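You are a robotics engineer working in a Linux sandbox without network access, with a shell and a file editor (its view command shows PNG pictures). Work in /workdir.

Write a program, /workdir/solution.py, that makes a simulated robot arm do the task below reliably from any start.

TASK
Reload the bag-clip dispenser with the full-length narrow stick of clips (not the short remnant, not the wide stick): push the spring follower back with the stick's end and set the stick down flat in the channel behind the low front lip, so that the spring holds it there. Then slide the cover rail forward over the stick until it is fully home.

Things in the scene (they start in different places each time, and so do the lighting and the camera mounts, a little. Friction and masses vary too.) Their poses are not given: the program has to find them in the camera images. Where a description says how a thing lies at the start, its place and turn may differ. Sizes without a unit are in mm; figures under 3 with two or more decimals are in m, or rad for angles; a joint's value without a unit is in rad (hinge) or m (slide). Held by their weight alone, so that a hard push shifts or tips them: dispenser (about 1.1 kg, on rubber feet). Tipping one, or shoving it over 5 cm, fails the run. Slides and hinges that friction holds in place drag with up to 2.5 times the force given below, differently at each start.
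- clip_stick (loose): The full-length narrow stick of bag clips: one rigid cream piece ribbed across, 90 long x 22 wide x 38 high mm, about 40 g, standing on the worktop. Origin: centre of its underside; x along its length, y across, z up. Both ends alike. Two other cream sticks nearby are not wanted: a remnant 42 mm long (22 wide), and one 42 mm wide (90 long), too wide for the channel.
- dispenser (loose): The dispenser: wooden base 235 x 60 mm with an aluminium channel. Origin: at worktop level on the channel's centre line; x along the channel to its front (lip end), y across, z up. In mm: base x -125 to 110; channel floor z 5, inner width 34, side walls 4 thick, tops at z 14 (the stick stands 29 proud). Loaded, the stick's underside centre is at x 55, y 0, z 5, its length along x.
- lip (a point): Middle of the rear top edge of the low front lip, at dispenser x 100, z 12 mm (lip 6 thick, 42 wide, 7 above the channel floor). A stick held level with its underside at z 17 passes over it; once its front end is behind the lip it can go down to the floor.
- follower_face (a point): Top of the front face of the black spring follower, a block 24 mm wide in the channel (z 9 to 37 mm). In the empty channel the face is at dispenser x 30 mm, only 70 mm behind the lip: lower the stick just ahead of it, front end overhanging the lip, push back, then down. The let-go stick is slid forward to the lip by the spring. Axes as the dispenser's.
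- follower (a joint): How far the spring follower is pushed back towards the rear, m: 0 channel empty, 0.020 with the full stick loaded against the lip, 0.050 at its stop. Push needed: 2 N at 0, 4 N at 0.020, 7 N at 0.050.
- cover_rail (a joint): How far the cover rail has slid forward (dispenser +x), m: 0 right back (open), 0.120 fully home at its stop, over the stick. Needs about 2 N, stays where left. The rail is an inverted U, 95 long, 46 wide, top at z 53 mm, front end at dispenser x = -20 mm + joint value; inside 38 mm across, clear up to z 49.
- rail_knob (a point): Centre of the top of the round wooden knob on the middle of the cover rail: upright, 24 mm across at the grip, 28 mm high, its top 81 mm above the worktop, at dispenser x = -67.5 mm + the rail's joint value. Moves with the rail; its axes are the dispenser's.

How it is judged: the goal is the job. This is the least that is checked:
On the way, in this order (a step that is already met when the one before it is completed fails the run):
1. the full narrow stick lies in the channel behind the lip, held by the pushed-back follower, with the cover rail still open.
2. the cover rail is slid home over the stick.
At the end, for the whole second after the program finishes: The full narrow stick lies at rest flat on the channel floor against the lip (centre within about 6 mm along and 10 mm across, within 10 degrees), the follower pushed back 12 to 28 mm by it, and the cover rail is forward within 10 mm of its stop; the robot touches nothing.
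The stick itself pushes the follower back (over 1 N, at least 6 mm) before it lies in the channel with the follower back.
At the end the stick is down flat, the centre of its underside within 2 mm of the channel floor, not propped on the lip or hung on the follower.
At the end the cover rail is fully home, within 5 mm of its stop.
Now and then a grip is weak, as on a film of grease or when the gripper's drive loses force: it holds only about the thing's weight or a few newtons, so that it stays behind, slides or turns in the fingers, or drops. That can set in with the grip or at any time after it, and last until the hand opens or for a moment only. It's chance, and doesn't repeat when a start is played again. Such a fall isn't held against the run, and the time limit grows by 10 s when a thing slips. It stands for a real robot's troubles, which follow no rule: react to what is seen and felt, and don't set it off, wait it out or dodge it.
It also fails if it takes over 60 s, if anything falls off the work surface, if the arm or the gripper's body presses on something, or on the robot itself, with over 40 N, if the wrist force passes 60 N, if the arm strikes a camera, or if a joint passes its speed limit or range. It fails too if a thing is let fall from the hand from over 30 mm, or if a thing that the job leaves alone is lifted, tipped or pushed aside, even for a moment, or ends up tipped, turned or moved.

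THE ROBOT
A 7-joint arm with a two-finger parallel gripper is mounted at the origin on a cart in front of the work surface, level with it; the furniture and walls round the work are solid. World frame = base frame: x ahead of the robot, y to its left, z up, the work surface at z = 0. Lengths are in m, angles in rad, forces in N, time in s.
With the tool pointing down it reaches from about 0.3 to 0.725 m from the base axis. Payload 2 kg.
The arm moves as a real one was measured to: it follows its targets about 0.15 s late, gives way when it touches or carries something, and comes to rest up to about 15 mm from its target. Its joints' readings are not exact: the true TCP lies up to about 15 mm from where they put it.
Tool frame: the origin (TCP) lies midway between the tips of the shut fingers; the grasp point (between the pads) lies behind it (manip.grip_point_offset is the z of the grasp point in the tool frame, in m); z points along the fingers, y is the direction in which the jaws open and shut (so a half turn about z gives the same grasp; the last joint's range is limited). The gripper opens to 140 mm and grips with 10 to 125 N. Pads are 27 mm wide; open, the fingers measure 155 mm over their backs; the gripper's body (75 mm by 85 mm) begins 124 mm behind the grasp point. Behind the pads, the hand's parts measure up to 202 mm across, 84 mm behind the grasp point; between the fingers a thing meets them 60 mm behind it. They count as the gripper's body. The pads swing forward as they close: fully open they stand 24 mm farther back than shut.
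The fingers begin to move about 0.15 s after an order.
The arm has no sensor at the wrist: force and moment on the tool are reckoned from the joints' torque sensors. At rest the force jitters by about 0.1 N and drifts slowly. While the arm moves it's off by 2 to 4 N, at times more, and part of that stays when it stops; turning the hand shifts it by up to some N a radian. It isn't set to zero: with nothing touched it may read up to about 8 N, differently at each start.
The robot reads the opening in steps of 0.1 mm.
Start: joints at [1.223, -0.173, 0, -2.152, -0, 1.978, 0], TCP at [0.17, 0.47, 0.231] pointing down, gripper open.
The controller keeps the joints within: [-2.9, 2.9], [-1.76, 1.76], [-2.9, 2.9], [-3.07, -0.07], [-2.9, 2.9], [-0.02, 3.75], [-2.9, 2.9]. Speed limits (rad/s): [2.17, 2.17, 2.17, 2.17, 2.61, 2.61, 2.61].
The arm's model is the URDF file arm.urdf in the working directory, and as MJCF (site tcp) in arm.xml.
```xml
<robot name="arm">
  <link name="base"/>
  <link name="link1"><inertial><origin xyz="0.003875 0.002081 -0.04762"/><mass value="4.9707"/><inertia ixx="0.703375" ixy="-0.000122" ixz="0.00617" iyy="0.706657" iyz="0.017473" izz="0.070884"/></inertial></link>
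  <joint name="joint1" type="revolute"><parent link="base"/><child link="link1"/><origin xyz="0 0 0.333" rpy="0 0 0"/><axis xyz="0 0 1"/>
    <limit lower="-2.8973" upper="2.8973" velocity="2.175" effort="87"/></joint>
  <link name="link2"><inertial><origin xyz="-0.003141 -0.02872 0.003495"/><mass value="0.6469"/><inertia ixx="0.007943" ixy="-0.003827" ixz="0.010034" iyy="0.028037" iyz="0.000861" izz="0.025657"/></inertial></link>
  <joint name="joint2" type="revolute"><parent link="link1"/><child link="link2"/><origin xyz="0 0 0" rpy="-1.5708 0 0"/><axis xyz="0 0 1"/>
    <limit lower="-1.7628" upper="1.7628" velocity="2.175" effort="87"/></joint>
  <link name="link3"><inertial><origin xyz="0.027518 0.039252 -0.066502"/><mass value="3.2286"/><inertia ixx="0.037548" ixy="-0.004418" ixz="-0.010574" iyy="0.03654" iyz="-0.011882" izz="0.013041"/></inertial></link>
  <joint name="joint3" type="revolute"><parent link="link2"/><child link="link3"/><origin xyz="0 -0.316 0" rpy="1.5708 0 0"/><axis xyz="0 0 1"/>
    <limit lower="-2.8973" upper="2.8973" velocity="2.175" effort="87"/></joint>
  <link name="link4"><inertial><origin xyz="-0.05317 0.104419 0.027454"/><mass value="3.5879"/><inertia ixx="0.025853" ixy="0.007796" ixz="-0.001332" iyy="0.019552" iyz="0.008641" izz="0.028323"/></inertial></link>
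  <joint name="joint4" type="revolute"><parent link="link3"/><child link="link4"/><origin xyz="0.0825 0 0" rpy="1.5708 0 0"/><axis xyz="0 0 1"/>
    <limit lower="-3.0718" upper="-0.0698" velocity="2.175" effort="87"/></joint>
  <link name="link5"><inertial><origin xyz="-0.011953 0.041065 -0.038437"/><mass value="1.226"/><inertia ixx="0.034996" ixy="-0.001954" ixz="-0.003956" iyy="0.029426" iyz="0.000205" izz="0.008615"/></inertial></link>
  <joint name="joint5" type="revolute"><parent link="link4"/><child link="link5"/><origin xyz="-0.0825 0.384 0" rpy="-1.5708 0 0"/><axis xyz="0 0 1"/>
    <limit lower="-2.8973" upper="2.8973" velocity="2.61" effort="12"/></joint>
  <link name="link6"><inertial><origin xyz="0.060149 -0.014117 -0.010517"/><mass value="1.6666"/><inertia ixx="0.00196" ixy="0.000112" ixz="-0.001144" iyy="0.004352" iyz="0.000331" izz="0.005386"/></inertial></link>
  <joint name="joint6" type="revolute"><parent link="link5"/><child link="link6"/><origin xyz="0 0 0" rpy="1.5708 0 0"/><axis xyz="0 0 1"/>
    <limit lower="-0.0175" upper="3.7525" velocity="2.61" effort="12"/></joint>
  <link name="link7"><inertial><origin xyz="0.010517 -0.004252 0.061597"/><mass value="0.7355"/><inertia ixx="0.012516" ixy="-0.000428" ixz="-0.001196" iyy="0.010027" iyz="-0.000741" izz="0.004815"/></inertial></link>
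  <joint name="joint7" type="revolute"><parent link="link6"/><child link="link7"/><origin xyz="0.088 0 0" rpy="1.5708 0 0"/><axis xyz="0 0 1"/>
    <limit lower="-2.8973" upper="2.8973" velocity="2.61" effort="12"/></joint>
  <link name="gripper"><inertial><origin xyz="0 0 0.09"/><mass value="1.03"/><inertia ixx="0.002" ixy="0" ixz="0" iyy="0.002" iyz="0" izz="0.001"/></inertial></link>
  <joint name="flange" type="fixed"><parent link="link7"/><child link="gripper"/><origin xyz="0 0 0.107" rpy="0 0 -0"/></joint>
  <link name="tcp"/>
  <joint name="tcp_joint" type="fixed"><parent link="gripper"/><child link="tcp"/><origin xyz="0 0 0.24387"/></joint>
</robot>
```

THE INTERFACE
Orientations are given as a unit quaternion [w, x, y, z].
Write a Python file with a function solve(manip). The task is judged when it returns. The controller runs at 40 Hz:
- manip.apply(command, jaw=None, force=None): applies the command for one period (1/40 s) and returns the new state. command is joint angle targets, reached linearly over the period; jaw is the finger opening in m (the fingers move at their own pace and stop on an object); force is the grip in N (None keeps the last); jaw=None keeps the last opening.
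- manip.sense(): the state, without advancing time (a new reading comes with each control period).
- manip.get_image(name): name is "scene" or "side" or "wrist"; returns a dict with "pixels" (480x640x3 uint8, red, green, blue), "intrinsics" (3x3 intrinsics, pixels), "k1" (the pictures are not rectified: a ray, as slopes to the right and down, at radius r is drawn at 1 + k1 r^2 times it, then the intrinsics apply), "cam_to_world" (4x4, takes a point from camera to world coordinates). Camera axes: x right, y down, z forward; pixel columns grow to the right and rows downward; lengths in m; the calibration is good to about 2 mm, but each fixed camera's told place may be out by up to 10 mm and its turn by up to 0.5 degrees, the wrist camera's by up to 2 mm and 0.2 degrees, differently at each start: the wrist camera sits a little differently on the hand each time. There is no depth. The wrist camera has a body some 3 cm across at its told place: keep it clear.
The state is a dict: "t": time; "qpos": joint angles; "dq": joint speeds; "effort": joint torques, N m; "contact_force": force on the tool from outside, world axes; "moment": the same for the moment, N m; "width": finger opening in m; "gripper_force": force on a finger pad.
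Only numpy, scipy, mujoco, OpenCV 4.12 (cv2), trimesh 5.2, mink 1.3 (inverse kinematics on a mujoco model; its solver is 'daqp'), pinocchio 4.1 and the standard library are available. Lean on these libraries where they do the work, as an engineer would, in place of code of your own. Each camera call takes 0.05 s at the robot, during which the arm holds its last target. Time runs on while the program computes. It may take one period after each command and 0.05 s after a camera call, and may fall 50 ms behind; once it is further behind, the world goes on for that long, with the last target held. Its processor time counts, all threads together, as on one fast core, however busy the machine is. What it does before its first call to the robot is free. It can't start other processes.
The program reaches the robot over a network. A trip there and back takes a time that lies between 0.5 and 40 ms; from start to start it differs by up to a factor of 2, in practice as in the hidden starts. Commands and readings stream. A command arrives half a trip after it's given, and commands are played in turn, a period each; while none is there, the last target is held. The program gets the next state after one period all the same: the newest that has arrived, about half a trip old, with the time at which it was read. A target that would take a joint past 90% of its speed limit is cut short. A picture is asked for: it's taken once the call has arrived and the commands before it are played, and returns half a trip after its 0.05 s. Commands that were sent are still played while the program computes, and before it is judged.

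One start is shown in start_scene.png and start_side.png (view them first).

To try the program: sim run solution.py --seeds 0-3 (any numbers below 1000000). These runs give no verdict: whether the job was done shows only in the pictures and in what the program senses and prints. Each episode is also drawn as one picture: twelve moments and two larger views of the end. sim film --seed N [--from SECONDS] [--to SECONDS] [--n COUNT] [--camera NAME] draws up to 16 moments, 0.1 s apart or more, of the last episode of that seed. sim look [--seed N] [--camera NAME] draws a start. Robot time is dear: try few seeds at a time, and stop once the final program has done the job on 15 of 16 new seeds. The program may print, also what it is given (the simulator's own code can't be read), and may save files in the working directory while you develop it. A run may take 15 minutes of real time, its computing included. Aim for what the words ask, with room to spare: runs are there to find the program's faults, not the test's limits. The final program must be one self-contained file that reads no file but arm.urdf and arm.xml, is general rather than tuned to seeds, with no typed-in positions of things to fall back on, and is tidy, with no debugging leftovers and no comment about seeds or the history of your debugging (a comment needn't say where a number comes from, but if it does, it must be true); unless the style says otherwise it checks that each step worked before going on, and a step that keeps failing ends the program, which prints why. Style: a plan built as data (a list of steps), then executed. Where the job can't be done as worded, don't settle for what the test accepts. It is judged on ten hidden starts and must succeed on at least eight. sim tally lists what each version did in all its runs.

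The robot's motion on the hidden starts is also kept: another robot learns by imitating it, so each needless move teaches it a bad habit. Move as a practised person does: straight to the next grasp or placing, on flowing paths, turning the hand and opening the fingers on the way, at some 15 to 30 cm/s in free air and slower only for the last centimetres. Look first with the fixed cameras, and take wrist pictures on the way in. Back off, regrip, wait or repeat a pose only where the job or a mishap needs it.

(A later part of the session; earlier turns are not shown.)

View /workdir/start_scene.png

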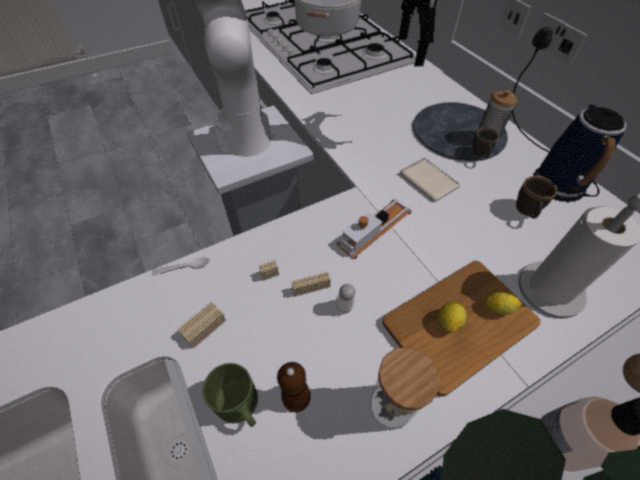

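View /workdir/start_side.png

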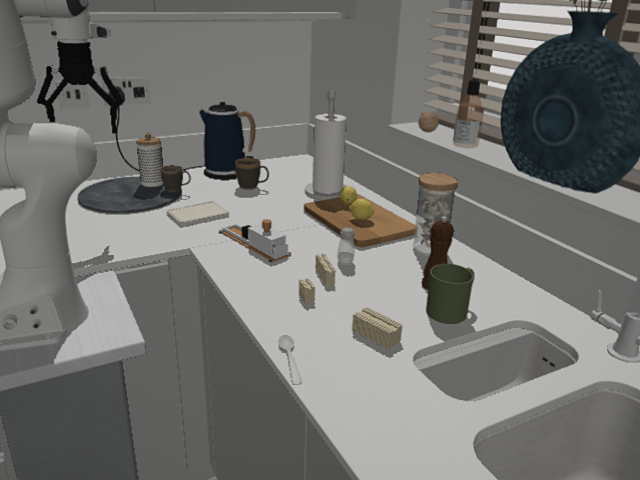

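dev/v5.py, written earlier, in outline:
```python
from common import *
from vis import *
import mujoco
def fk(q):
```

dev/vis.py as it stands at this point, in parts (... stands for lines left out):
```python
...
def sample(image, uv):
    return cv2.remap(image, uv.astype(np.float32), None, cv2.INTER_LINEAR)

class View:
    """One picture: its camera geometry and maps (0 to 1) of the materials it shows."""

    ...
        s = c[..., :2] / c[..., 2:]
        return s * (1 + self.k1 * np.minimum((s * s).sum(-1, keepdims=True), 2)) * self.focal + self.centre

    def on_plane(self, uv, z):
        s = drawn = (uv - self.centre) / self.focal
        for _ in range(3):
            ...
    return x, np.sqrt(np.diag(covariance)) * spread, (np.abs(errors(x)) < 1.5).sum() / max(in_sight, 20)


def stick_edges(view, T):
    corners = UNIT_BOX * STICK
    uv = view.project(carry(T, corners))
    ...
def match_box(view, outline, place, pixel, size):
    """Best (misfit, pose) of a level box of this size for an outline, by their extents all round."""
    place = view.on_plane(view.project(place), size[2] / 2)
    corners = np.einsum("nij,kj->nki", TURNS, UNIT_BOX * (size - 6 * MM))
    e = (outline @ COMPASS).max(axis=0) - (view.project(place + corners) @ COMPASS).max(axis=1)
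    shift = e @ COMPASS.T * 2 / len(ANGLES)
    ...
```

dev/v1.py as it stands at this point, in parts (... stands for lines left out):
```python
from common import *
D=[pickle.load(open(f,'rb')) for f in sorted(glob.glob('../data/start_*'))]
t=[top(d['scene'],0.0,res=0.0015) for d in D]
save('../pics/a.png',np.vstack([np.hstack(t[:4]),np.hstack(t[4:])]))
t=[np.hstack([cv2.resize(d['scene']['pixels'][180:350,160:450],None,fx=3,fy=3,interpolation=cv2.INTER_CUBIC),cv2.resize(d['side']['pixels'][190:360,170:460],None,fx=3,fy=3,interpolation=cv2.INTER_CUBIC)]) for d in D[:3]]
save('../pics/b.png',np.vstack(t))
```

```bash
cd /workdir; python - <<'E'
v=open('dev/vis.py').read()
def cut(a,b): return v[v.index(a):v.index(b)]
head='''"""Reload the bag-clip dispenser with the full narrow stick and close its cover rail.

The fixed cameras tell the sticks apart and give rough places. Wrist pictures, taken on the way in,
give exact places in the frame of the arm's own joint readings, so that the errors of those readings
cancel. The job is the list PLAN at the end of the file; every step checks its own result.
"""
from collections import Counter, deque
from dataclasses import dataclass
from typing import Callable

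import cv2
import mink
import mujoco
import numpy as np
from scipy.spatial.transform import Rotation

cv2.setNumThreads(1)

MM = 1e-3
PERIOD = 1 / 40
REACH = (0.28, 0.78)

# Sticks: length, width, height. A stick's frame is at its centre.
STICK = np.array([90, 22, 38]) * MM
OTHER_STICKS = (np.array([42, 22, 38]) * MM, np.array([90, 42, 38]) * MM)
UNIT_BOX = np.array([[x, y, z] for x in (-.5, .5) for y in (-.5, .5) for z in (-.5, .5)])

# The dispenser, in its own frame.
FLOOR_Z, LIP_X, FOLLOWER_X = 5 * MM, 100 * MM, 30 * MM
KNOB_X, KNOB_WIDTH, RAIL_TRAVEL = -67.5 * MM, 24 * MM, 120 * MM


class StepFailed(Exception):
    """A step's check did not pass."""


def require(condition, complaint):
    if not condition:
        raise StepFailed(complaint)


# ---------------------------------------------------------------- geometry

'''
geo=cut('def frame','class View')
view=cut('class View','def stick_edges')
open('dev/p1.py','w').write(head+geo+view)
E
cat > dev/p2.py <<'E'
# ---------------------------------------------------------------- seeing the sticks

ANGLES = np.linspace(0, 2 * np.pi, 24, endpoint=False)
COMPASS = np.stack([np.cos(ANGLES), np.sin(ANGLES)])
LEVEL_TURNS = Rotation.from_euler("z", np.arange(0, 180, 3)[:, None], degrees=True).as_matrix()


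def cream_outlines(view):
    """Outline and rough place of every stick-sized cream patch within reach."""
    mask = cv2.morphologyEx((view.cream > 0.4).astype(np.uint8), cv2.MORPH_OPEN, np.ones((3, 3), np.uint8))
    for contour in cv2.findContours(mask, cv2.RETR_EXTERNAL, cv2.CHAIN_APPROX_NONE)[0]:
        outline = contour[:, 0].astype(float)
        place = view.on_plane((outline.min(axis=0) + outline.max(axis=0)) / 2, STICK[2] / 2)
        if in_reach(place) and 6e-4 < cv2.contourArea(contour) * view.pixel_size(place) ** 2 < 9e-3:
            yield outline, place


def match_box(view, outline, place, size, turns=LEVEL_TURNS):
    """Misfit and pose of the box that best matches an outline's extent in every direction."""
    pixel = view.pixel_size(place)
    corners = np.einsum("nij,kj->nki", turns, UNIT_BOX * (size - 6 * MM))
    excess = (outline @ COMPASS).max(axis=0) - (view.project(place + corners) @ COMPASS).max(axis=1)
    shift = excess @ COMPASS.T * 2 / len(ANGLES)
    excess = (excess - shift @ COMPASS) * pixel - (3 * MM - pixel)
    misfit = np.hypot(excess.std(axis=1), 0.5 * excess.mean(axis=1))
    best = misfit.argmin()
    T = frame(view.on_plane(view.project(place) + shift[best], place[2]))
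    T[:3, :3] = turns[best]
    return misfit[best], T


def standing_sticks(view):
    """(misfit, pose) of each patch that looks more like the wanted stick than like the other two."""
    found = []
    for outline, place in cream_outlines(view):
        misfit, T = match_box(view, outline, place, STICK)
        if misfit < min(4 * MM, *(match_box(view, outline, place, size)[0] for size in OTHER_STICKS)):
            found.append((misfit, T))
    return found


def fit_stick(views, guess, spread, reaches=(8, 4, 3)):
    """The stick's pose from its silhouette; `spread` is for x, y, z, yaw, pitch, roll in its own frame."""
    corners = UNIT_BOX * STICK

    def pose(x):
        return guess @ frame(x[:3], *x[3:])

    def edges(view, x):
        uv = view.project(carry(pose(x), corners))
        hull = cv2.convexHull(uv.astype(np.float32), clockwise=True, returnPoints=False)[:, 0]
        marks = []
        for i, j in zip(hull, np.roll(hull, -1)):
            count = int(np.clip(np.linalg.norm(uv[j] - uv[i]) / 3, 1, 16))
            share = 0.12 + 0.76 * (np.arange(count)[:, None] + 0.5) / count
            marks.append([corners[i] + s * (corners[j] - corners[i]) for s in (share, share + 0.01)])
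        return view.cream, view.clear, *np.concatenate(marks, axis=1)

    x, sd, agreement = fit_edges(views, lambda x, marks: carry(pose(x), marks), edges, spread, reaches)
    trace("stick", x=x, sd=sd, agree=agreement, views=views)
    return pose(x), agreement


# ---------------------------------------------------------------- seeing the dispenser

def grid(xs, ys, z):
    return np.array([[x, y, z] for x in xs for y in ys]) * MM


def edge_marks(part, *lines):
    """Rows (x, y, z, part) along each line (a, b, count), and the same rows a little farther on."""
    points = np.vstack([np.linspace(a, b, count) for a, b, count in lines])
    onward = np.vstack([np.tile(np.subtract(b, a) * 0.01, (count, 1)) for a, b, count in lines])
    return np.insert(np.stack([points, points + onward]) * MM, 3, part, axis=2)


# Spots on and round the open, empty dispenser: (points, material, +1 if it is there or -1 if not).
FLOOR_CUE = (grid((55, 70, 85), (-7, 0, 7), 5), "wood", 1)
KNOB_CUE = (grid((-66, -60), (-4, 4), 78), "wood", 1)
CUES = (FLOOR_CUE, KNOB_CUE,
        (grid(range(-110, 101, 30), (-26, 26), 5), "wood", 1),
        (grid((7, 25), (-7, 7), 35), "dark", 1),
        (grid((-98, -35, -25), (-12, 12), 53), "wood", -1),
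        (np.vstack([grid(range(-110, 101, 42), (-38, 38), 0), grid((-138, 120), (-20, 20), 0)]), "wood", -1))
NUDGES = np.array([[x, y, 10 * turn] for x in (0, -1, 1) for y in (0, -1, 1) for turn in (0, -1, 1)]) * MM
NEARBY = np.array([[x, y, turn] for x in range(-32, 33, 4) for y in range(-32, 33, 4) for turn in (-50, 0, 50)]) * MM

# Edges that have wood on their left, seen from above.
BASE, RAIL, KNOB, FOLLOWER = range(4)
RIM = [(-67.5 + 12 * np.cos(a), 12 * np.sin(a), 80) for a in ANGLES]
WOOD_EDGES = np.concatenate([
    edge_marks(BASE, ((-105, -30, 4), (92, -30, 4), 24), ((92, 30, 4), (-105, 30, 4), 24),
               ((110, -27, 4), (110, -23, 4), 3), ((110, 23, 4), (110, 27, 4), 3),
               ((-125, 27, 4), (-125, -27, 4), 12), ((100, -13, 5), (100, 13, 5), 6)),
    edge_marks(RAIL, ((-20, 12, 53), (-20, 6, 53), 4), ((-20, -6, 53), (-20, -12, 53), 4)),
    edge_marks(KNOB, *((a, b, 1) for a, b in zip(RIM, RIM[1:] + RIM[:1]))),
    edge_marks(FOLLOWER, ((30, 8, 36), (30, -8, 36), 8), ((2.5, -8, 36), (2.5, 8, 36), 8))], axis=1)


@dataclass
class Dispenser:
    pose: np.ndarray
    rail: float = 4 * MM
    follower: float = 0.0

    def point(self, x, y, z):
        return carry(self.pose, np.array([x, y, z]))


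def cue_score(view, poses, cues=CUES):
    """How well each pose (x, y, yaw) of the dispenser explains the picture."""
    c, s, score = np.cos(poses[:, 2:]), np.sin(poses[:, 2:]), 0
    for points, material, sign in cues:
        x, y, z = points.T
        world = np.stack(np.broadcast_arrays(poses[:, :1] + c * x - s * y, poses[:, 1:2] + s * x + c * y, z), -1)
        score = score + sign * sample(getattr(view, material), view.project(world)).mean(axis=1)
    return score


def best_dispenser(view, poses):
    """Score and dispenser reached by climbing from the best of these poses."""
    best = poses[np.argsort(-cue_score(view, poses))[:6]]
    for size in (5, 4, 3, 2, 1):
        trials = best[:, None] + size * NUDGES
        scores = cue_score(view, trials.reshape(-1, 3)).reshape(len(best), -1)
        best = trials[np.arange(len(best)), scores.argmax(axis=1)]
    x, y, yaw = best[scores.max(axis=1).argmax()]
    return scores.max(), Dispenser(frame((x, y, 0), yaw))


def search_dispenser(view):
    """Try every narrow wooden patch within reach as the channel's floor, at every heading."""
    wood = (view.wood > 0.5).astype(np.uint8)
    wood -= cv2.morphologyEx(wood, cv2.MORPH_OPEN, np.ones((17, 17), np.uint8))
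    uv = np.argwhere(cv2.erode(wood, np.ones((3, 3), np.uint8))[::2, ::2])[:, ::-1] * 2
    floor = view.on_plane(uv, FLOOR_Z)
    floor = floor[in_reach(floor)][:800]
    if not len(floor):
        return 0.0, None
    yaw, x = np.radians(np.arange(0, 360, 10)), FLOOR_CUE[0][:, 0].mean()
    poses = np.stack(np.broadcast_arrays(floor[:, :1] - x * np.cos(yaw), floor[:, 1:2] - x * np.sin(yaw), yaw), -1)
    poses = poses.reshape(-1, 3)
    return best_dispenser(view, poses[np.argsort(-cue_score(view, poses, [KNOB_CUE]))[:1500]])


def fit_dispenser(view, guess, doubt, rail_doubt, follower_doubt, reaches):
    """The dispenser's pose and joints from the edges of its wood, and the share of them that agree."""
    clear = view.clear * (1 - cv2.dilate((cv2.blur(view.cream, (5, 5)) > 0.7).astype(np.uint8), np.ones((3, 3), np.uint8)))

    def state(x):
        return Dispenser(guess.pose @ frame(x[:3], *x[3:6]), guess.rail + x[6], guess.follower + x[7])

    def slid(now, marks):
        travel = np.array([0, now.rail, now.rail, -now.follower])
        return marks[:, :3] + travel[marks[:, 3:].astype(int)] * [1, 0, 0]

    def model(x, marks):
        now = state(x)
        return carry(now.pose, slid(now, marks))

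    def edges(view, x):
        now = state(x)
        points, part = slid(now, WOOD_EDGES[0]), WOOD_EDGES[0, :, 3]
        eye, knob = carry(np.linalg.inv(now.pose), view.eye), np.array([KNOB_X + now.rail, 0])
        hidden = np.zeros(len(points), bool)
        for z in (15 * MM, 35 * MM, 53 * MM):
            ray = points + (eye - points) * (z - points[:, 2:]) / (eye[2] - points[:, 2:])
            hidden |= (np.abs(ray[:, :2] - knob) < [50 * MM, 25 * MM]).all(axis=1) & (points[:, 2] < 50 * MM)
        hidden |= (part == KNOB) & ((points[:, :2] - knob) @ (eye[:2] - knob) > KNOB_WIDTH / 2 * 10 * MM)
        return view.wood, clear, *WOOD_EDGES[:, ~hidden]

    spread = [doubt, doubt, doubt, 5 * doubt, min(2 * doubt, 0.01), min(2 * doubt, 0.015), rail_doubt, follower_doubt]
    x, sd, agreement = fit_edges([view], model, edges, spread, reaches)
    trace("disp", x=x, sd=sd, agree=agreement, views=[view], state=state(x))
    return state(x), agreement


# ---------------------------------------------------------------- the arm

TOOL_DOWN = np.diag([1.0, -1.0, -1.0, 1.0])


@dataclass
class Stroke:
    """A smooth change of the hand's coordinates; overlapping strokes add up to one flowing path."""
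    change: np.ndarray
    start: float
    duration: float
    ramp: float

    def done(self, clock):
        def run_up(t):
            u = np.clip(t / self.ramp, 0, 1)
            return self.ramp * (u - np.sin(np.pi * u) / np.pi) / 2 + max(t - self.ramp, 0)

        t, span = clock - self.start, self.duration - self.ramp
        return self.change * (run_up(t) - run_up(t - span)) / span


class Arm:
    """Moves the hand in the coordinates (x, y, z, yaw, pitch), making up for the arm's lag and friction.

    The hand's frame is the tool's turned over, so that its z is up when the fingers point down.
    """

    # The arm's response, fitted to logged free motion.
    TOOL_STIFFNESS, TOOL_DAMPING = np.repeat([620.0, 18.0], 3), np.repeat([18.0, 2.3], 3)
    JOINT_STIFFNESS = np.diag([80.0, 60, 100, 50, 70, 50, 20])
    JOINT_DAMPING = np.diag([7, 10.5, 8.8, 8.8, 5.2, 3.5, 1.8])
    FRICTION = np.array([1.7, 0.9, 0.75, 0.7, 0.9, 1.4, 0.4])
    DELAY = 4
    TRIM_RATE, TRIM_LIMIT = 3.0, 0.04

    def __init__(self, manip):
        self.manip = manip
        self.model = mujoco.MjModel.from_xml_path("arm.xml")
        self.wanted, self.actual = mink.Configuration(self.model), mink.Configuration(self.model)
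        self.reach_task = mink.FrameTask("tcp", "site", 1.0, 0.5, lm_damping=1e-4)
        self.posture_task = mink.PostureTask(self.model, [1e-4, 1e-4, 2e-2, 1e-4, 1e-4, 1e-4, 1e-4])
        self.limits = [mink.ConfigurationLimit(self.model, min_distance_from_limits=0.06)]
        self.state = manip.sense()
        q = np.array(self.state["qpos"])
        self.wanted.update(q)
        self.posture_task.set_target(q)
        self.path, self.sent = deque([q] * 3, maxlen=3), deque([q] * (self.DELAY + 1), maxlen=self.DELAY + 1)
        self.origin = np.array([*self.hand()[:3, 3], heading(self.hand()), 0.0])
        self.strokes, self.clock = [], 0.0
        self.trim, self.sliding, self.trimming = np.zeros(7), np.zeros(7), True
        self.load, self.applied_load = np.zeros(3), np.zeros(3)
        self.jaw = self.force = None

    def hand(self):
        self.actual.update(self.state["qpos"])
        return self.actual.get_transform_frame_to_world("tcp", "site").as_matrix() @ TOOL_DOWN

    @property
    def goal(self):
        return self.origin + sum(stroke.change for stroke in self.strokes)

    @property
    def now(self):
        return self.origin + sum(stroke.done(self.clock) for stroke in self.strokes)

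    @property
    def time_left(self):
        return max((s.start + s.duration - self.clock for s in self.strokes), default=0.0)

    def glide(self, xy=None, z=None, yaw=None, pitch=None, speed=0.3, ramp=0.4, after=0.0):
        """Add a stroke that takes the given coordinates to new goals; returns when it will end."""
        goal = self.goal
        for index, value in ((slice(2), xy), (2, z), (3, yaw), (4, pitch)):
            if value is not None:
                goal[index] = value
        change = goal - self.goal
        span = max(np.linalg.norm(change[:3]) / speed, abs(change[3]) / 1.1, abs(change[4]) / 0.8, ramp)
        self.strokes.append(Stroke(change, self.clock + after, span + ramp, ramp))
        return after + span + ramp

    def tick(self, pace=1.0):
        self.clock += pace * PERIOD
        now = self.now
        self.reach_task.set_target(mink.SE3.from_matrix(frame(now[:3], *now[3:]) @ TOOL_DOWN))
        for _ in range(2):
            step = mink.solve_ik(self.wanted, [self.reach_task, self.posture_task], 1.0, "daqp", 1e-8, limits=self.limits)
            self.wanted.integrate_inplace(step, 1.0)
        q = self.wanted.q.copy()
        self.path.append(q)
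        self.sent.append(q)
        speed = (q - self.path[1]) / PERIOD
        acceleration = (q - 2 * self.path[1] + self.path[0]) / PERIOD ** 2
        if self.trimming:
            error = np.clip(self.sent[0] - self.state["qpos"], -0.01, 0.01)
            self.trim += self.TRIM_RATE * PERIOD * error / (1 + speed @ speed / 0.2 ** 2)
            self.trim = np.clip(self.trim, -self.TRIM_LIMIT, self.TRIM_LIMIT)
        self.sliding = np.clip(self.sliding + speed * PERIOD / 0.002, -1, 1)
        self.applied_load += 0.25 * (self.load - self.applied_load)

        J, inertial = np.zeros((6, 7)), np.zeros(7)
        mujoco.mj_forward(self.model, self.wanted.data)
        mujoco.mj_jacSite(self.model, self.wanted.data, J[:3], J[3:], self.model.site("tcp").id)
        mujoco.mj_mulM(self.model, self.wanted.data, inertial, np.clip(acceleration, -6, 6))
        torque = (inertial + (J.T * self.TOOL_DAMPING @ J + self.JOINT_DAMPING) @ speed
                  + self.FRICTION * self.sliding + J[:3].T @ self.applied_load)
        lead = np.linalg.solve(J.T * self.TOOL_STIFFNESS @ J + self.JOINT_STIFFNESS, torque)
        self.state = self.manip.apply(np.clip(q + lead + self.trim, *self.model.jnt_range.T), self.jaw, self.force)
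        trace("tick", now=now, q=q, trim=self.trim.copy(), hand=self.hand())

    def run(self, seconds, until=lambda: False):
        """Play the strokes for so long; returns True, at once, if `until` comes true."""
        for _ in range(round(seconds / PERIOD)):
            self.tick()
            if until():
                return True
        return False

    def finish(self, until=lambda: False, settle=0.15):
        return self.run(self.time_left + settle, until)

    def halt(self):
        """Slow to a stop along the path and forget the rest of it."""
        if self.time_left > 0:
            for u in np.linspace(0, np.pi, 12)[1:]:
                self.tick((1 + np.cos(u)) / 2)
        self.origin, self.strokes = self.now, []

    def grip(self, force):
        """Shut the fingers until they stop; returns the opening."""
        self.jaw, self.force = 0.0, force
        self.run(0.2)
        widths = deque([np.inf] * 3, maxlen=3)
        self.run(1.5, lambda: widths.append(self.state["width"]) or np.ptp(widths) < 0.3 * MM)
        return self.state["width"]

    def let_go(self, opening):
        width = self.state["width"]
        self.jaw = opening
        self.run(1.0, lambda: self.state["width"] > min(width + 6 * MM, opening - MM))

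    def look(self, camera="wrist"):
        view = View(self.manip.get_image(camera), on_wrist=camera == "wrist")
        self.sent.extend([self.sent[-1]] * 3)
        self.state = self.manip.sense()
        return view


# ---------------------------------------------------------------- the steps

OPENING = 48 * MM
GRIP_HEIGHT = 16 * MM       # of the fingertips above the stick's underside
TRAVEL_Z = 125 * MM         # of the fingertips
PUSH_Z = 22 * MM            # of the stick's underside while it pushes the follower
KNOB_GRIP_Z = 63 * MM


class Job:
    """What is known about the things."""

    def __init__(self, manip):
        self.arm = Arm(manip)
        self.dispenser = self.stick = self.held = None
        self.sighted = False

    def stick_lost(self):
        return self.arm.state["width"] < STICK[1] - 5 * MM


def hand_yaw(xy, yaw):
    """The same heading, in the turn that the last joint can reach at this place."""
    bearing = np.arctan2(xy[1], xy[0])
    return bearing + wrap(yaw - bearing)


def grasp_yaw(job, stick):
    """Of the two ways round to take the stick, the reachable one with the least turning."""
    xy = stick[:2, 3]
    bearing, loading = np.arctan2(xy[1], xy[0]), hand_yaw(job.dispenser.pose[:2, 3], heading(job.dispenser.pose))
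    options = [hand_yaw(xy, heading(stick) + turn) for turn in (0, np.pi)]
    return min((yaw for yaw in options if abs(yaw - bearing) < 2.6),
               key=lambda yaw: abs(yaw - job.arm.goal[3]) + abs(yaw - loading))


def survey(job):
    views = [job.arm.look(camera) for camera in ("scene", "side")]
    score, job.dispenser = search_dispenser(views[0])
    require(score > 1.8, "the dispenser is not to be seen")
    sticks = [stick for view in views for stick in standing_sticks(view)]
    require(sticks, "the full narrow stick is not to be seen")
    job.stick = min(sticks, key=lambda stick: stick[0])[1]


def reach_stick(job):
    arm = job.arm
    arm.jaw = OPENING
    arm.run(arm.glide(job.stick[:2, 3], 0.11, grasp_yaw(job, job.stick), ramp=0.5) - 0.15)
    view = arm.look()
    near = [T for _, T in standing_sticks(view) if np.linalg.norm(T[:3, 3] - job.stick[:3, 3]) < 0.05]
    job.stick, agreement = fit_stick([view], near[0] if near else job.stick, [0.01, 0.01, 0.008, 0.1, 0.01, 0.01],
                                     (8, 4, 3) if near else (30, 15, 8, 4, 3))
    require(agreement > 0.6, "the wrist camera does not find the full narrow stick there")


def grasp_stick(job):
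    arm = job.arm
    arm.glide(job.stick[:2, 3], yaw=arm.goal[3] + wrap(2 * (heading(job.stick) - arm.goal[3])) / 2, ramp=0.28)
    arm.glide(z=job.stick[2, 3] - STICK[2] / 2 + GRIP_HEIGHT, speed=0.17, ramp=0.5)
    arm.finish(settle=0.0)
    width = arm.grip(50)
    require(abs(width - STICK[1]) < 3 * MM, "the fingers did not close on the stick")
    centre = carry(np.linalg.inv(arm.hand()), job.stick[:3, 3]) * [1, 0, 1]
    view = arm.look()
    hand = arm.hand()
    T, agreement = fit_stick([view], hand @ frame(centre), [0.003, 0.003, 0.002, 0.01, 0.01, 0.005])
    job.held = np.linalg.inv(hand) @ T
    job.grip_view = view
    job.mount = np.linalg.inv(hand) @ view.pose
    trace("note", held=job.held[:3, 3] * 1e3, centre=centre * 1e3, w=width * 1e3)


def see_held(job, view):
    hand = view.pose @ np.linalg.inv(job.mount)
    T, agreement = fit_stick([view], hand @ job.held, [0.01, 0.001, 0.006, 0.005, 0.15, 0.005], (12, 6, 4, 3))
    return np.linalg.inv(hand) @ T, agreement


def hand_for(job, x, z):
    """Hand (xy, z, yaw) that puts the middle of the held stick's underside at this place in the channel."""
    yaw = heading(job.dispenser.pose)
    position = job.dispenser.point(x, 0, z + STICK[2] / 2) - carry(frame(yaw=yaw), job.held[:3, 3])
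    return position[:2], position[2], hand_yaw(position, yaw)


ENTRY_X = FOLLOWER_X + STICK[0] / 2 + 7 * MM
SEAT_X = LIP_X - STICK[0] / 2 - 6 * MM


def carry_stick(job):
    arm = job.arm
    arm.glide(z=TRAVEL_Z, speed=0.25)
    xy, _, yaw = hand_for(job, ENTRY_X, PUSH_Z)
    end = arm.glide(xy, yaw=yaw, ramp=0.55, after=0.4)
    require(not arm.run(end - 0.15, job.stick_lost), "the stick slipped out of the fingers")
    view = arm.look()
    _, guess = best_dispenser(view, [*job.dispenser.pose[:2, 3], heading(job.dispenser.pose)] + NEARBY)
    job.dispenser, agreement = fit_dispenser(view, guess, 0.008, 0.008, 0.0002, (12, 8, 4, 3))
    require(agreement > 0.5, "the wrist camera does not find the dispenser there")


def push_follower(job):
    arm = job.arm
    xy, z, yaw = hand_for(job, ENTRY_X, PUSH_Z)
    arm.glide(xy, yaw=yaw, ramp=0.3)
    end = arm.glide(z=z, speed=0.15, ramp=0.55)
    require(not arm.run(end - 0.2, job.stick_lost), "the stick slipped out of the fingers")
    end = arm.glide(hand_for(job, SEAT_X, PUSH_Z)[0], speed=0.07, ramp=0.4)
    arm.run(0.3)
    arm.load = -4.0 * job.dispenser.pose[:3, 0]
    require(not arm.run(end - 0.2, job.stick_lost), "the stick slipped out of the fingers")
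    view = arm.look()
    held, agreement = see_held(job, view)
    job.dispenser.follower = FOLLOWER_X - (SEAT_X - STICK[0] / 2)
    seen, _ = fit_dispenser(view, job.dispenser, 0.002, 0.001, 0.01, (8, 4, 3))
    rel = np.linalg.inv(seen.pose) @ view.pose @ np.linalg.inv(job.mount) @ held
    trace("note", rel=rel[:3, 3] * 1e3)
    require(np.linalg.norm(held[:3, 3] - job.held[:3, 3]) < 4 * MM and agreement > 0.5, "the stick moved in the fingers")


def set_down(job):
    arm = job.arm
    _, z, _ = hand_for(job, SEAT_X, FLOOR_Z)
    arm.trimming = False
    before = np.array(arm.state["contact_force"])
    arm.glide(z=z - 9 * MM, speed=0.06, ramp=0.4)
    arm.finish()
    above = arm.hand()[2, 3] - z
    trace("note", above=above * 1e3, dF=arm.state["contact_force"] - before)
    job.dispenser.pose[2, 3] += np.clip(above, -4 * MM, 4 * MM)
    arm.let_go(OPENING)
    arm.load = np.zeros(3)


def knob_target(job, rail):
    position = job.dispenser.point(KNOB_X + rail, -job.held[1, 3], KNOB_GRIP_Z)
    return position[:2], position[2]


def check_seated(job):
    arm = job.arm
    end = arm.glide(z=knob_target(job, 0)[1] + 4 * MM, speed=0.15, ramp=0.3)
    arm.run(0.25)
    arm.trimming = True
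    arm.run(end - 0.35)
    view = arm.look()
    job.dispenser.follower = 20 * MM
    job.dispenser, _ = fit_dispenser(view, job.dispenser, 0.002, 0.002, 0.01, (8, 4, 3))
    seat = job.dispenser.pose @ frame((LIP_X - STICK[0] / 2, 0, FLOOR_Z + STICK[2] / 2))
    T, agreement = fit_stick([view], seat, [0.01, 0.005, 0.005, 0.05, 0.1, 0.01], (12, 6, 4, 3))
    off = (np.linalg.inv(seat) @ T)[:3, 3]
    require(agreement > 0.6 and (np.abs(off) < [4 * MM, 8 * MM, 5 * MM]).all(), "the stick is not seated")


def grip_knob(job):
    arm = job.arm
    xy, z = knob_target(job, job.dispenser.rail)
    end = arm.glide(xy, speed=0.22, ramp=0.45)
    arm.glide(z=z, ramp=0.25, after=end - 0.5)
    arm.finish(settle=0.05)
    width = arm.grip(30)
    trace("note", w=width * 1e3)
    require(abs(width - KNOB_WIDTH) < 3 * MM, "the fingers did not close on the knob")


def slide_rail(job):
    arm = job.arm
    arm.load = 3.0 * job.dispenser.pose[:3, 0]
    arm.glide(*knob_target(job, RAIL_TRAVEL + 2 * MM), speed=0.13, ramp=0.5)
    arm.finish(lambda: arm.state["width"] < KNOB_WIDTH - 4 * MM, settle=0.3)
    arm.halt()
    arm.load = np.zeros(3)
    arm.let_go(OPENING)


def withdraw(job):
    arm = job.arm
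    arm.glide(z=0.115, speed=0.15, ramp=0.35)
    arm.finish(settle=0.0)
    job.dispenser.rail = RAIL_TRAVEL
    job.dispenser, agreement = fit_dispenser(arm.look(), job.dispenser, 0.003, 0.01, 0.001, (12, 6, 4, 3))
    require(job.dispenser.rail > RAIL_TRAVEL - 3 * MM, "the rail is not home")


def trace(*a, **k):
    pass


def solve(manip):
    job = Job(manip)
    for step in (survey, reach_stick, grasp_stick, carry_stick, push_follower, set_down, check_seated, grip_knob, slide_rail, withdraw):
        trace("step", name=step.__name__)
        try:
            step(job)
        except StepFailed as e:
            print("failed", step.__name__, e)
            job.arm.halt(); job.arm.run(0.5)
            for c in ("wrist", "scene", "side"): job.arm.look(c)
            return
    print("done")
E
python - <<'E'
s=open('/workdir/dev/p1.py').read()
s=s.replace('def ramp(','def wrap(angle):\n    return (angle + np.pi) % (2 * np.pi) - np.pi\n\n\ndef ramp(')
s=s.replace('    def on_plane(','    def pixel_size(self, point):\n        return (point - self.eye) @ self.pose[:3, 2] / self.focal\n\n    def on_plane(')
open('/workdir/dev/p1.py','w').write(s)
E
cat > dev/tail.py <<'E'

# ---- recording harness
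import pickle, time
_solve=solve; REC=dict(shots=[],ticks=[],fits=[],steps=[],states=[]); _M=[None]
class _Rec:
    def __init__(s,m): s.m=m; s.grip_point_offset=m.grip_point_offset
    def sense(s): return s.m.sense()
    def apply(s,*a):
        r=s.m.apply(*a); REC['states'].append((a,r)); return r
    def get_image(s,n):
        r=s.m.get_image(n); REC['shots'].append((n,r,s.m.sense())); return r
def trace(kind,**k):
    t=_M[0].sense()['t'] if kind!='tick' else 0
    f=lambda v:np.array2string(np.asarray(v,float),precision=1,suppress_small=True,max_line_width=200)
    if kind=='tick': REC['ticks'].append(k)
    elif kind=='step': REC['steps'].append((t,k['name'],len(REC['ticks']))); print('%.2f'%t,k['name'])
    elif kind=='note': print('     ',{a:f(b) for a,b in k.items()})
    else:
        M,e=DBG; i=0
        for v,_,uv,_ in M:
            REC['fits'].append(([j for j,s in enumerate(REC['shots']) if s[1]['pixels'] is v.pixels][0],kind,uv,e[i:i+len(uv)])); i+=len(uv)
        s=k.get('state')
        print('      %s#%d %.2f'%(kind,len(REC['shots'])-1,k['agree']),f(k['x']*1e3),'sd',f(k['sd']*1e3),*([f(s.pose[:3,3]*1e3),'rail %.1f fol %.1f'%(s.rail*1e3,s.follower*1e3)] if s else []))
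def solve(manip):
    _M[0]=manip
    try: _solve(_Rec(manip))
    finally:
        n='%d'%(time.time_ns()//1000%10**10); print('REC',n); pickle.dump(REC,open('/workdir/data/run_%s.pkl'%n,'wb'))
E
cat > dev/go.sh <<'E'
#!/bin/bash
cd /workdir; cat dev/p1.py dev/p2.py dev/tail.py > dev/trial.py
sim run dev/trial.py --seeds $1 > dev/last.log; cat dev/last.log >> dev/all.log
awk '/^seed [0-9]+:/{s=$2;sub(":","",s)} /REC/{system("mv data/run_"$2".pkl data/s"s".pkl")}' dev/last.log
E
cat > dev/show.py <<'E'
import sys
from v5 import *
def pics(R,idx=None):
    o=[]
    for i,(n,im,s) in enumerate(R['shots']):
        if idx is None and i<2 or idx is not None and i not in idx: continue
        a=cv2.resize(im['pixels'],None,fx=2,fy=2,interpolation=cv2.INTER_CUBIC)
        for j,k,uv,e in R['fits']:
            if j==i:
                for p,r in zip(uv,e): cv2.circle(a,tuple(np.round(p*2+0.5).astype(int)),2,(0,255,0) if abs(r)<0.7 else (0,100,255) if abs(r)<1.5 else (255,0,0),-1)
        a=a[:800,520:840].copy() if n=='wrist' else cv2.resize(a[300:700,360:880],None,fx=2,fy=2);cv2.putText(a,'%d t%.1f'%(i,s['t']),(5,20),0,0.7,(255,0,255),2);o.append(a)
    rows=[[]]
    for a in o:
        if sum(b.shape[1] for b in rows[-1])+a.shape[1]>2100: rows.append([])
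        rows[-1].append(a)
    return [np.pad(np.hstack(r),((0,0),(0,2100-sum(b.shape[1] for b in r)),(0,0))) for r in rows]
def plots(R):
    T=R['ticks'];P=np.array([t['now'][:3] for t in T]);H=np.array([t['hand'][:3,3] for t in T]);S=[s[1] for s in R['states']];F=np.array([s['contact_force'] for s in S])
    t=np.array([s['t'] for s in S]);sp=np.linalg.norm(np.diff(H,axis=0),axis=1)/np.diff(t)
    o=np.vstack([plot(np.clip((H-np.r_[P[:3],P[:-3]])*1e3,-10,10),w=2100,name='err'),plot(F-F[0],w=2100,name='F'),plot(np.c_[np.r_[0,sp],H[:,2],[s['width'] for s in S],[s['gripper_force']/200 for s in S]],w=2100,name='speed z width grip')])
    for tt,n,i in R['steps']:
        x=int(i*2100/len(T));cv2.line(o,(x,0),(x,600),(150,150,150));cv2.putText(o,n,(x,35),0,0.45,(0,0,0))
    return o
if __name__=='__main__':
    o=[]
    for s in sys.argv[2:]:
        R=pickle.load(open('../data/s%s.pkl'%s,'rb'))
        if 'i' in sys.argv[1]: o+=pics(R)
        if 'p' in sys.argv[1]: o.append(plots(R))
    save('../pics/a.png',np.vstack(o))
E
chmod +x dev/go.sh; dev/go.sh 0-2; cat dev/last.log; cd dev; python show.py ip 0
```

View /workdir/pics/a.png

```text
seed 0: ran (12.63 s)
  peaks (forces smoothed over 0.04 s; joint_speed as a share of its limit): {'wrist_N': 11.98, 'joint_speed': 0.34}
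  printed:
    0.00 survey
    0.17 reach_stick
          stick#2 1.00 [ -0.8   0.2  -0.5 -17.9  -0.1  -0.7] sd [ 0.5  0.3  2.  10.6  9.9  9.8]
    3.01 grasp_stick
          stick#3 0.89 [ 3.4  0.6  0.1  4.  -0.2 -1.1] sd [0.3 0.3 0.9 7.  9.7 4.8]
          {'held': '[3.1 0.6 5.5]', 'centre': '[-0.3  0.   5.4]', 'w': '20.3'}
    4.53 carry_stick
          disp#4 1.00 [ -4.1  -2.8   5.1  -3.1   4.  -18.    5.   -0. ] sd [0.4 0.2 1.4 3.2 7.9 5.1 0.6 0.2] [505.   67.1   5.1] rail 9.0 fol -0.0
    6.37 push_follower
          stick#5 0.89 [ 0.2 -0.  -0.2  0.5 -9.6 -0.9] sd [ 0.6  0.3  1.2  4.5 36.8  4.8]
          disp#5 0.60 [0.2 1.9 0.2 0.5 0.  0.2 0.1 3. ] sd [1.5 0.2 1.3 3.4 4.  3.9 0.9 1.6] [503.3  68.    5.3] rail 9.1 fol 29.0
          {'rel': '[47.6 -5.  38.4]'}
    8.37 set_down
          {'above': '-3.4', 'dF': '[-0.8  1.3  7.2]'}
    9.59 check_seated
          disp#6 0.55 [-1.5  1.5  1.1  1.8 -0.5  0.4 -1.5  0. ] sd [ 1.5  0.2  1.4  3.2  4.   3.8  1.5 10. ] [503.   66.4   2.8] rail 7.5 fol 20.0
          stick#6 0.92 [ -7.   -2.4  -2.1  -2.2 -61.5   3.1] sd [ 0.8  0.2  2.   7.  38.6  7.6]
    failed check_seated the stick is not seated
    REC 4113487663
seed 1: ran (17.54 s)
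  peaks (forces smoothed over 0.04 s; joint_speed as a share of its limit): {'wrist_N': 11.22, 'joint_speed': 0.42}
  printed:
    0.00 survey
    0.16 reach_stick
          stick#2 1.00 [ 0.1 -0.  -2.2 12.4 -0.2 -0.6] sd [0.5 0.2 1.9 8.  9.8 7.8]
    3.19 grasp_stick
          stick#3 0.84 [-0.9 -1.4  1.1  1.1  0.3 -1. ] sd [0.3 0.3 1.  7.4 9.6 4.7]
          {'held': '[-1.3 -1.4  5.7]', 'centre': '[-0.4 -0.   4.5]', 'w': '20.3'}
    4.73 carry_stick
          disp#4 0.99 [  2.8   2.1   4.5  13.5   4.5 -10.5   2.7  -0. ] sd [0.4 0.2 1.6 4.  8.8 6.2 0.7 0.2] [535.2 200.1   4.5] rail 6.7 fol -0.0
    8.27 push_follower
          stick#5 0.87 [ -0.1  -0.1   1.8   0.4 -17.7  -0.9] sd [ 0.5  0.3  1.2  4.6 31.4  4.7]
          disp#5 0.59 [-2.  -1.5  0.4 -1.6 -0.3 -0.5 -0.5  0. ] sd [ 1.4  0.2  1.3  3.3  4.   3.5  0.9 10. ] [537.2 198.8   5. ] rail 6.3 fol 26.0
          {'rel': '[48.   1.  40.8]'}
    10.25 set_down
          {'above': '-2.5', 'dF': '[-1.6  0.1  8.3]'}
    11.45 check_seated
          disp#6 0.87 [-7.1 -1.2 -0.  -2.9  0.5 -1.4 -1.7  0. ] sd [ 0.7  0.2  1.2  3.   3.9  3.2  1.  10. ] [538.7 193.8   2. ] rail 5.1 fol 20.0
          stick#6 0.92 [  0.7   2.9  -3.   -3.2 -86.   -6.3] sd [ 0.7  0.2  1.7  6.7 40.5  7.4]
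    12.12 grip_knob
          {'w': '22.'}
    13.52 slide_rail
    15.44 withdraw
          disp#7 0.71 [ 3.2 -1.8  2.4  7.   2.7  0.6  1.4 -1.1] sd [0.8 0.2 1.5 3.4 5.7 4.7 1.1 0.8] [539.2 197.5   4.4] rail 121.4 fol 18.9
    done
    REC 4117716787
seed 2: ran (12.53 s)
  peaks (forces smoothed over 0.04 s; joint_speed as a share of its limit): {'wrist_N': 21.08, 'joint_speed': 0.49}
  printed:
    0.00 survey
    0.17 reach_stick
          stick#2 0.96 [ -0.2  -0.1  -1.7 -21.6   0.3   5.6] sd [0.3 0.3 1.8 9.  9.9 7.9]
    2.83 grasp_stick
          stick#3 0.89 [ 3.7  0.9  0.2 -4.6  1.2  0.8] sd [0.3 0.3 0.9 7.1 9.7 4.8]
          {'held': '[3.7 0.9 5.2]', 'centre': '[-0. -0.  5.]', 'w': '20.3'}
    4.38 carry_stick
          disp#4 0.97 [  2.1   1.6   2.4  12.8   0.5 -15.   -3.5   0. ] sd [0.4 0.2 1.8 4.  8.3 6.9 0.6 0.2] [539.8 155.5   2.4] rail 0.5 fol 0.0
    6.27 push_follower
          stick#5 0.89 [ 0.6  0.2 -0.9 -1.1  1.7  0.3] sd [ 0.5  0.3  0.9  4.4 35.1  4.8]
          disp#5 0.87 [-2.1  0.8  1.8  0.4 -0.1 -2.  -0.5 -0.9] sd [0.7 0.2 0.9 3.1 3.8 3.1 0.8 1. ] [538.3 153.8   4.2] rail -0.0 fol 25.1
          {'rel': '[52.1 -4.1 35.3]'}
    8.27 set_down
          {'above': '-0.7', 'dF': '[-0.4 -0.3  9.4]'}
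    9.49 check_seated
          disp#6 0.98 [-3.   0.2  1.6 -1.6  0.7 -1.6 -0.1  0. ] sd [ 0.6  0.2  1.   3.3  3.9  3.2  0.8 10. ] [538.6 152.8   3.3] rail 0.4 fol 20.0
          stick#6 0.92 [  2.3  -0.3  -6.   29.6 -89.7   3.4] sd [ 0.7  0.2  1.7  7.1 34.1  7.7]
    failed check_seated the stick is not seated
    REC 4115149440
seed 0 drawn, picture: /workdir/pics/film_26_0.png
seed 1 drawn, picture: /workdir/pics/film_26_1.png
seed 2 drawn, picture: /workdir/pics/film_26_2.png
3 run
```

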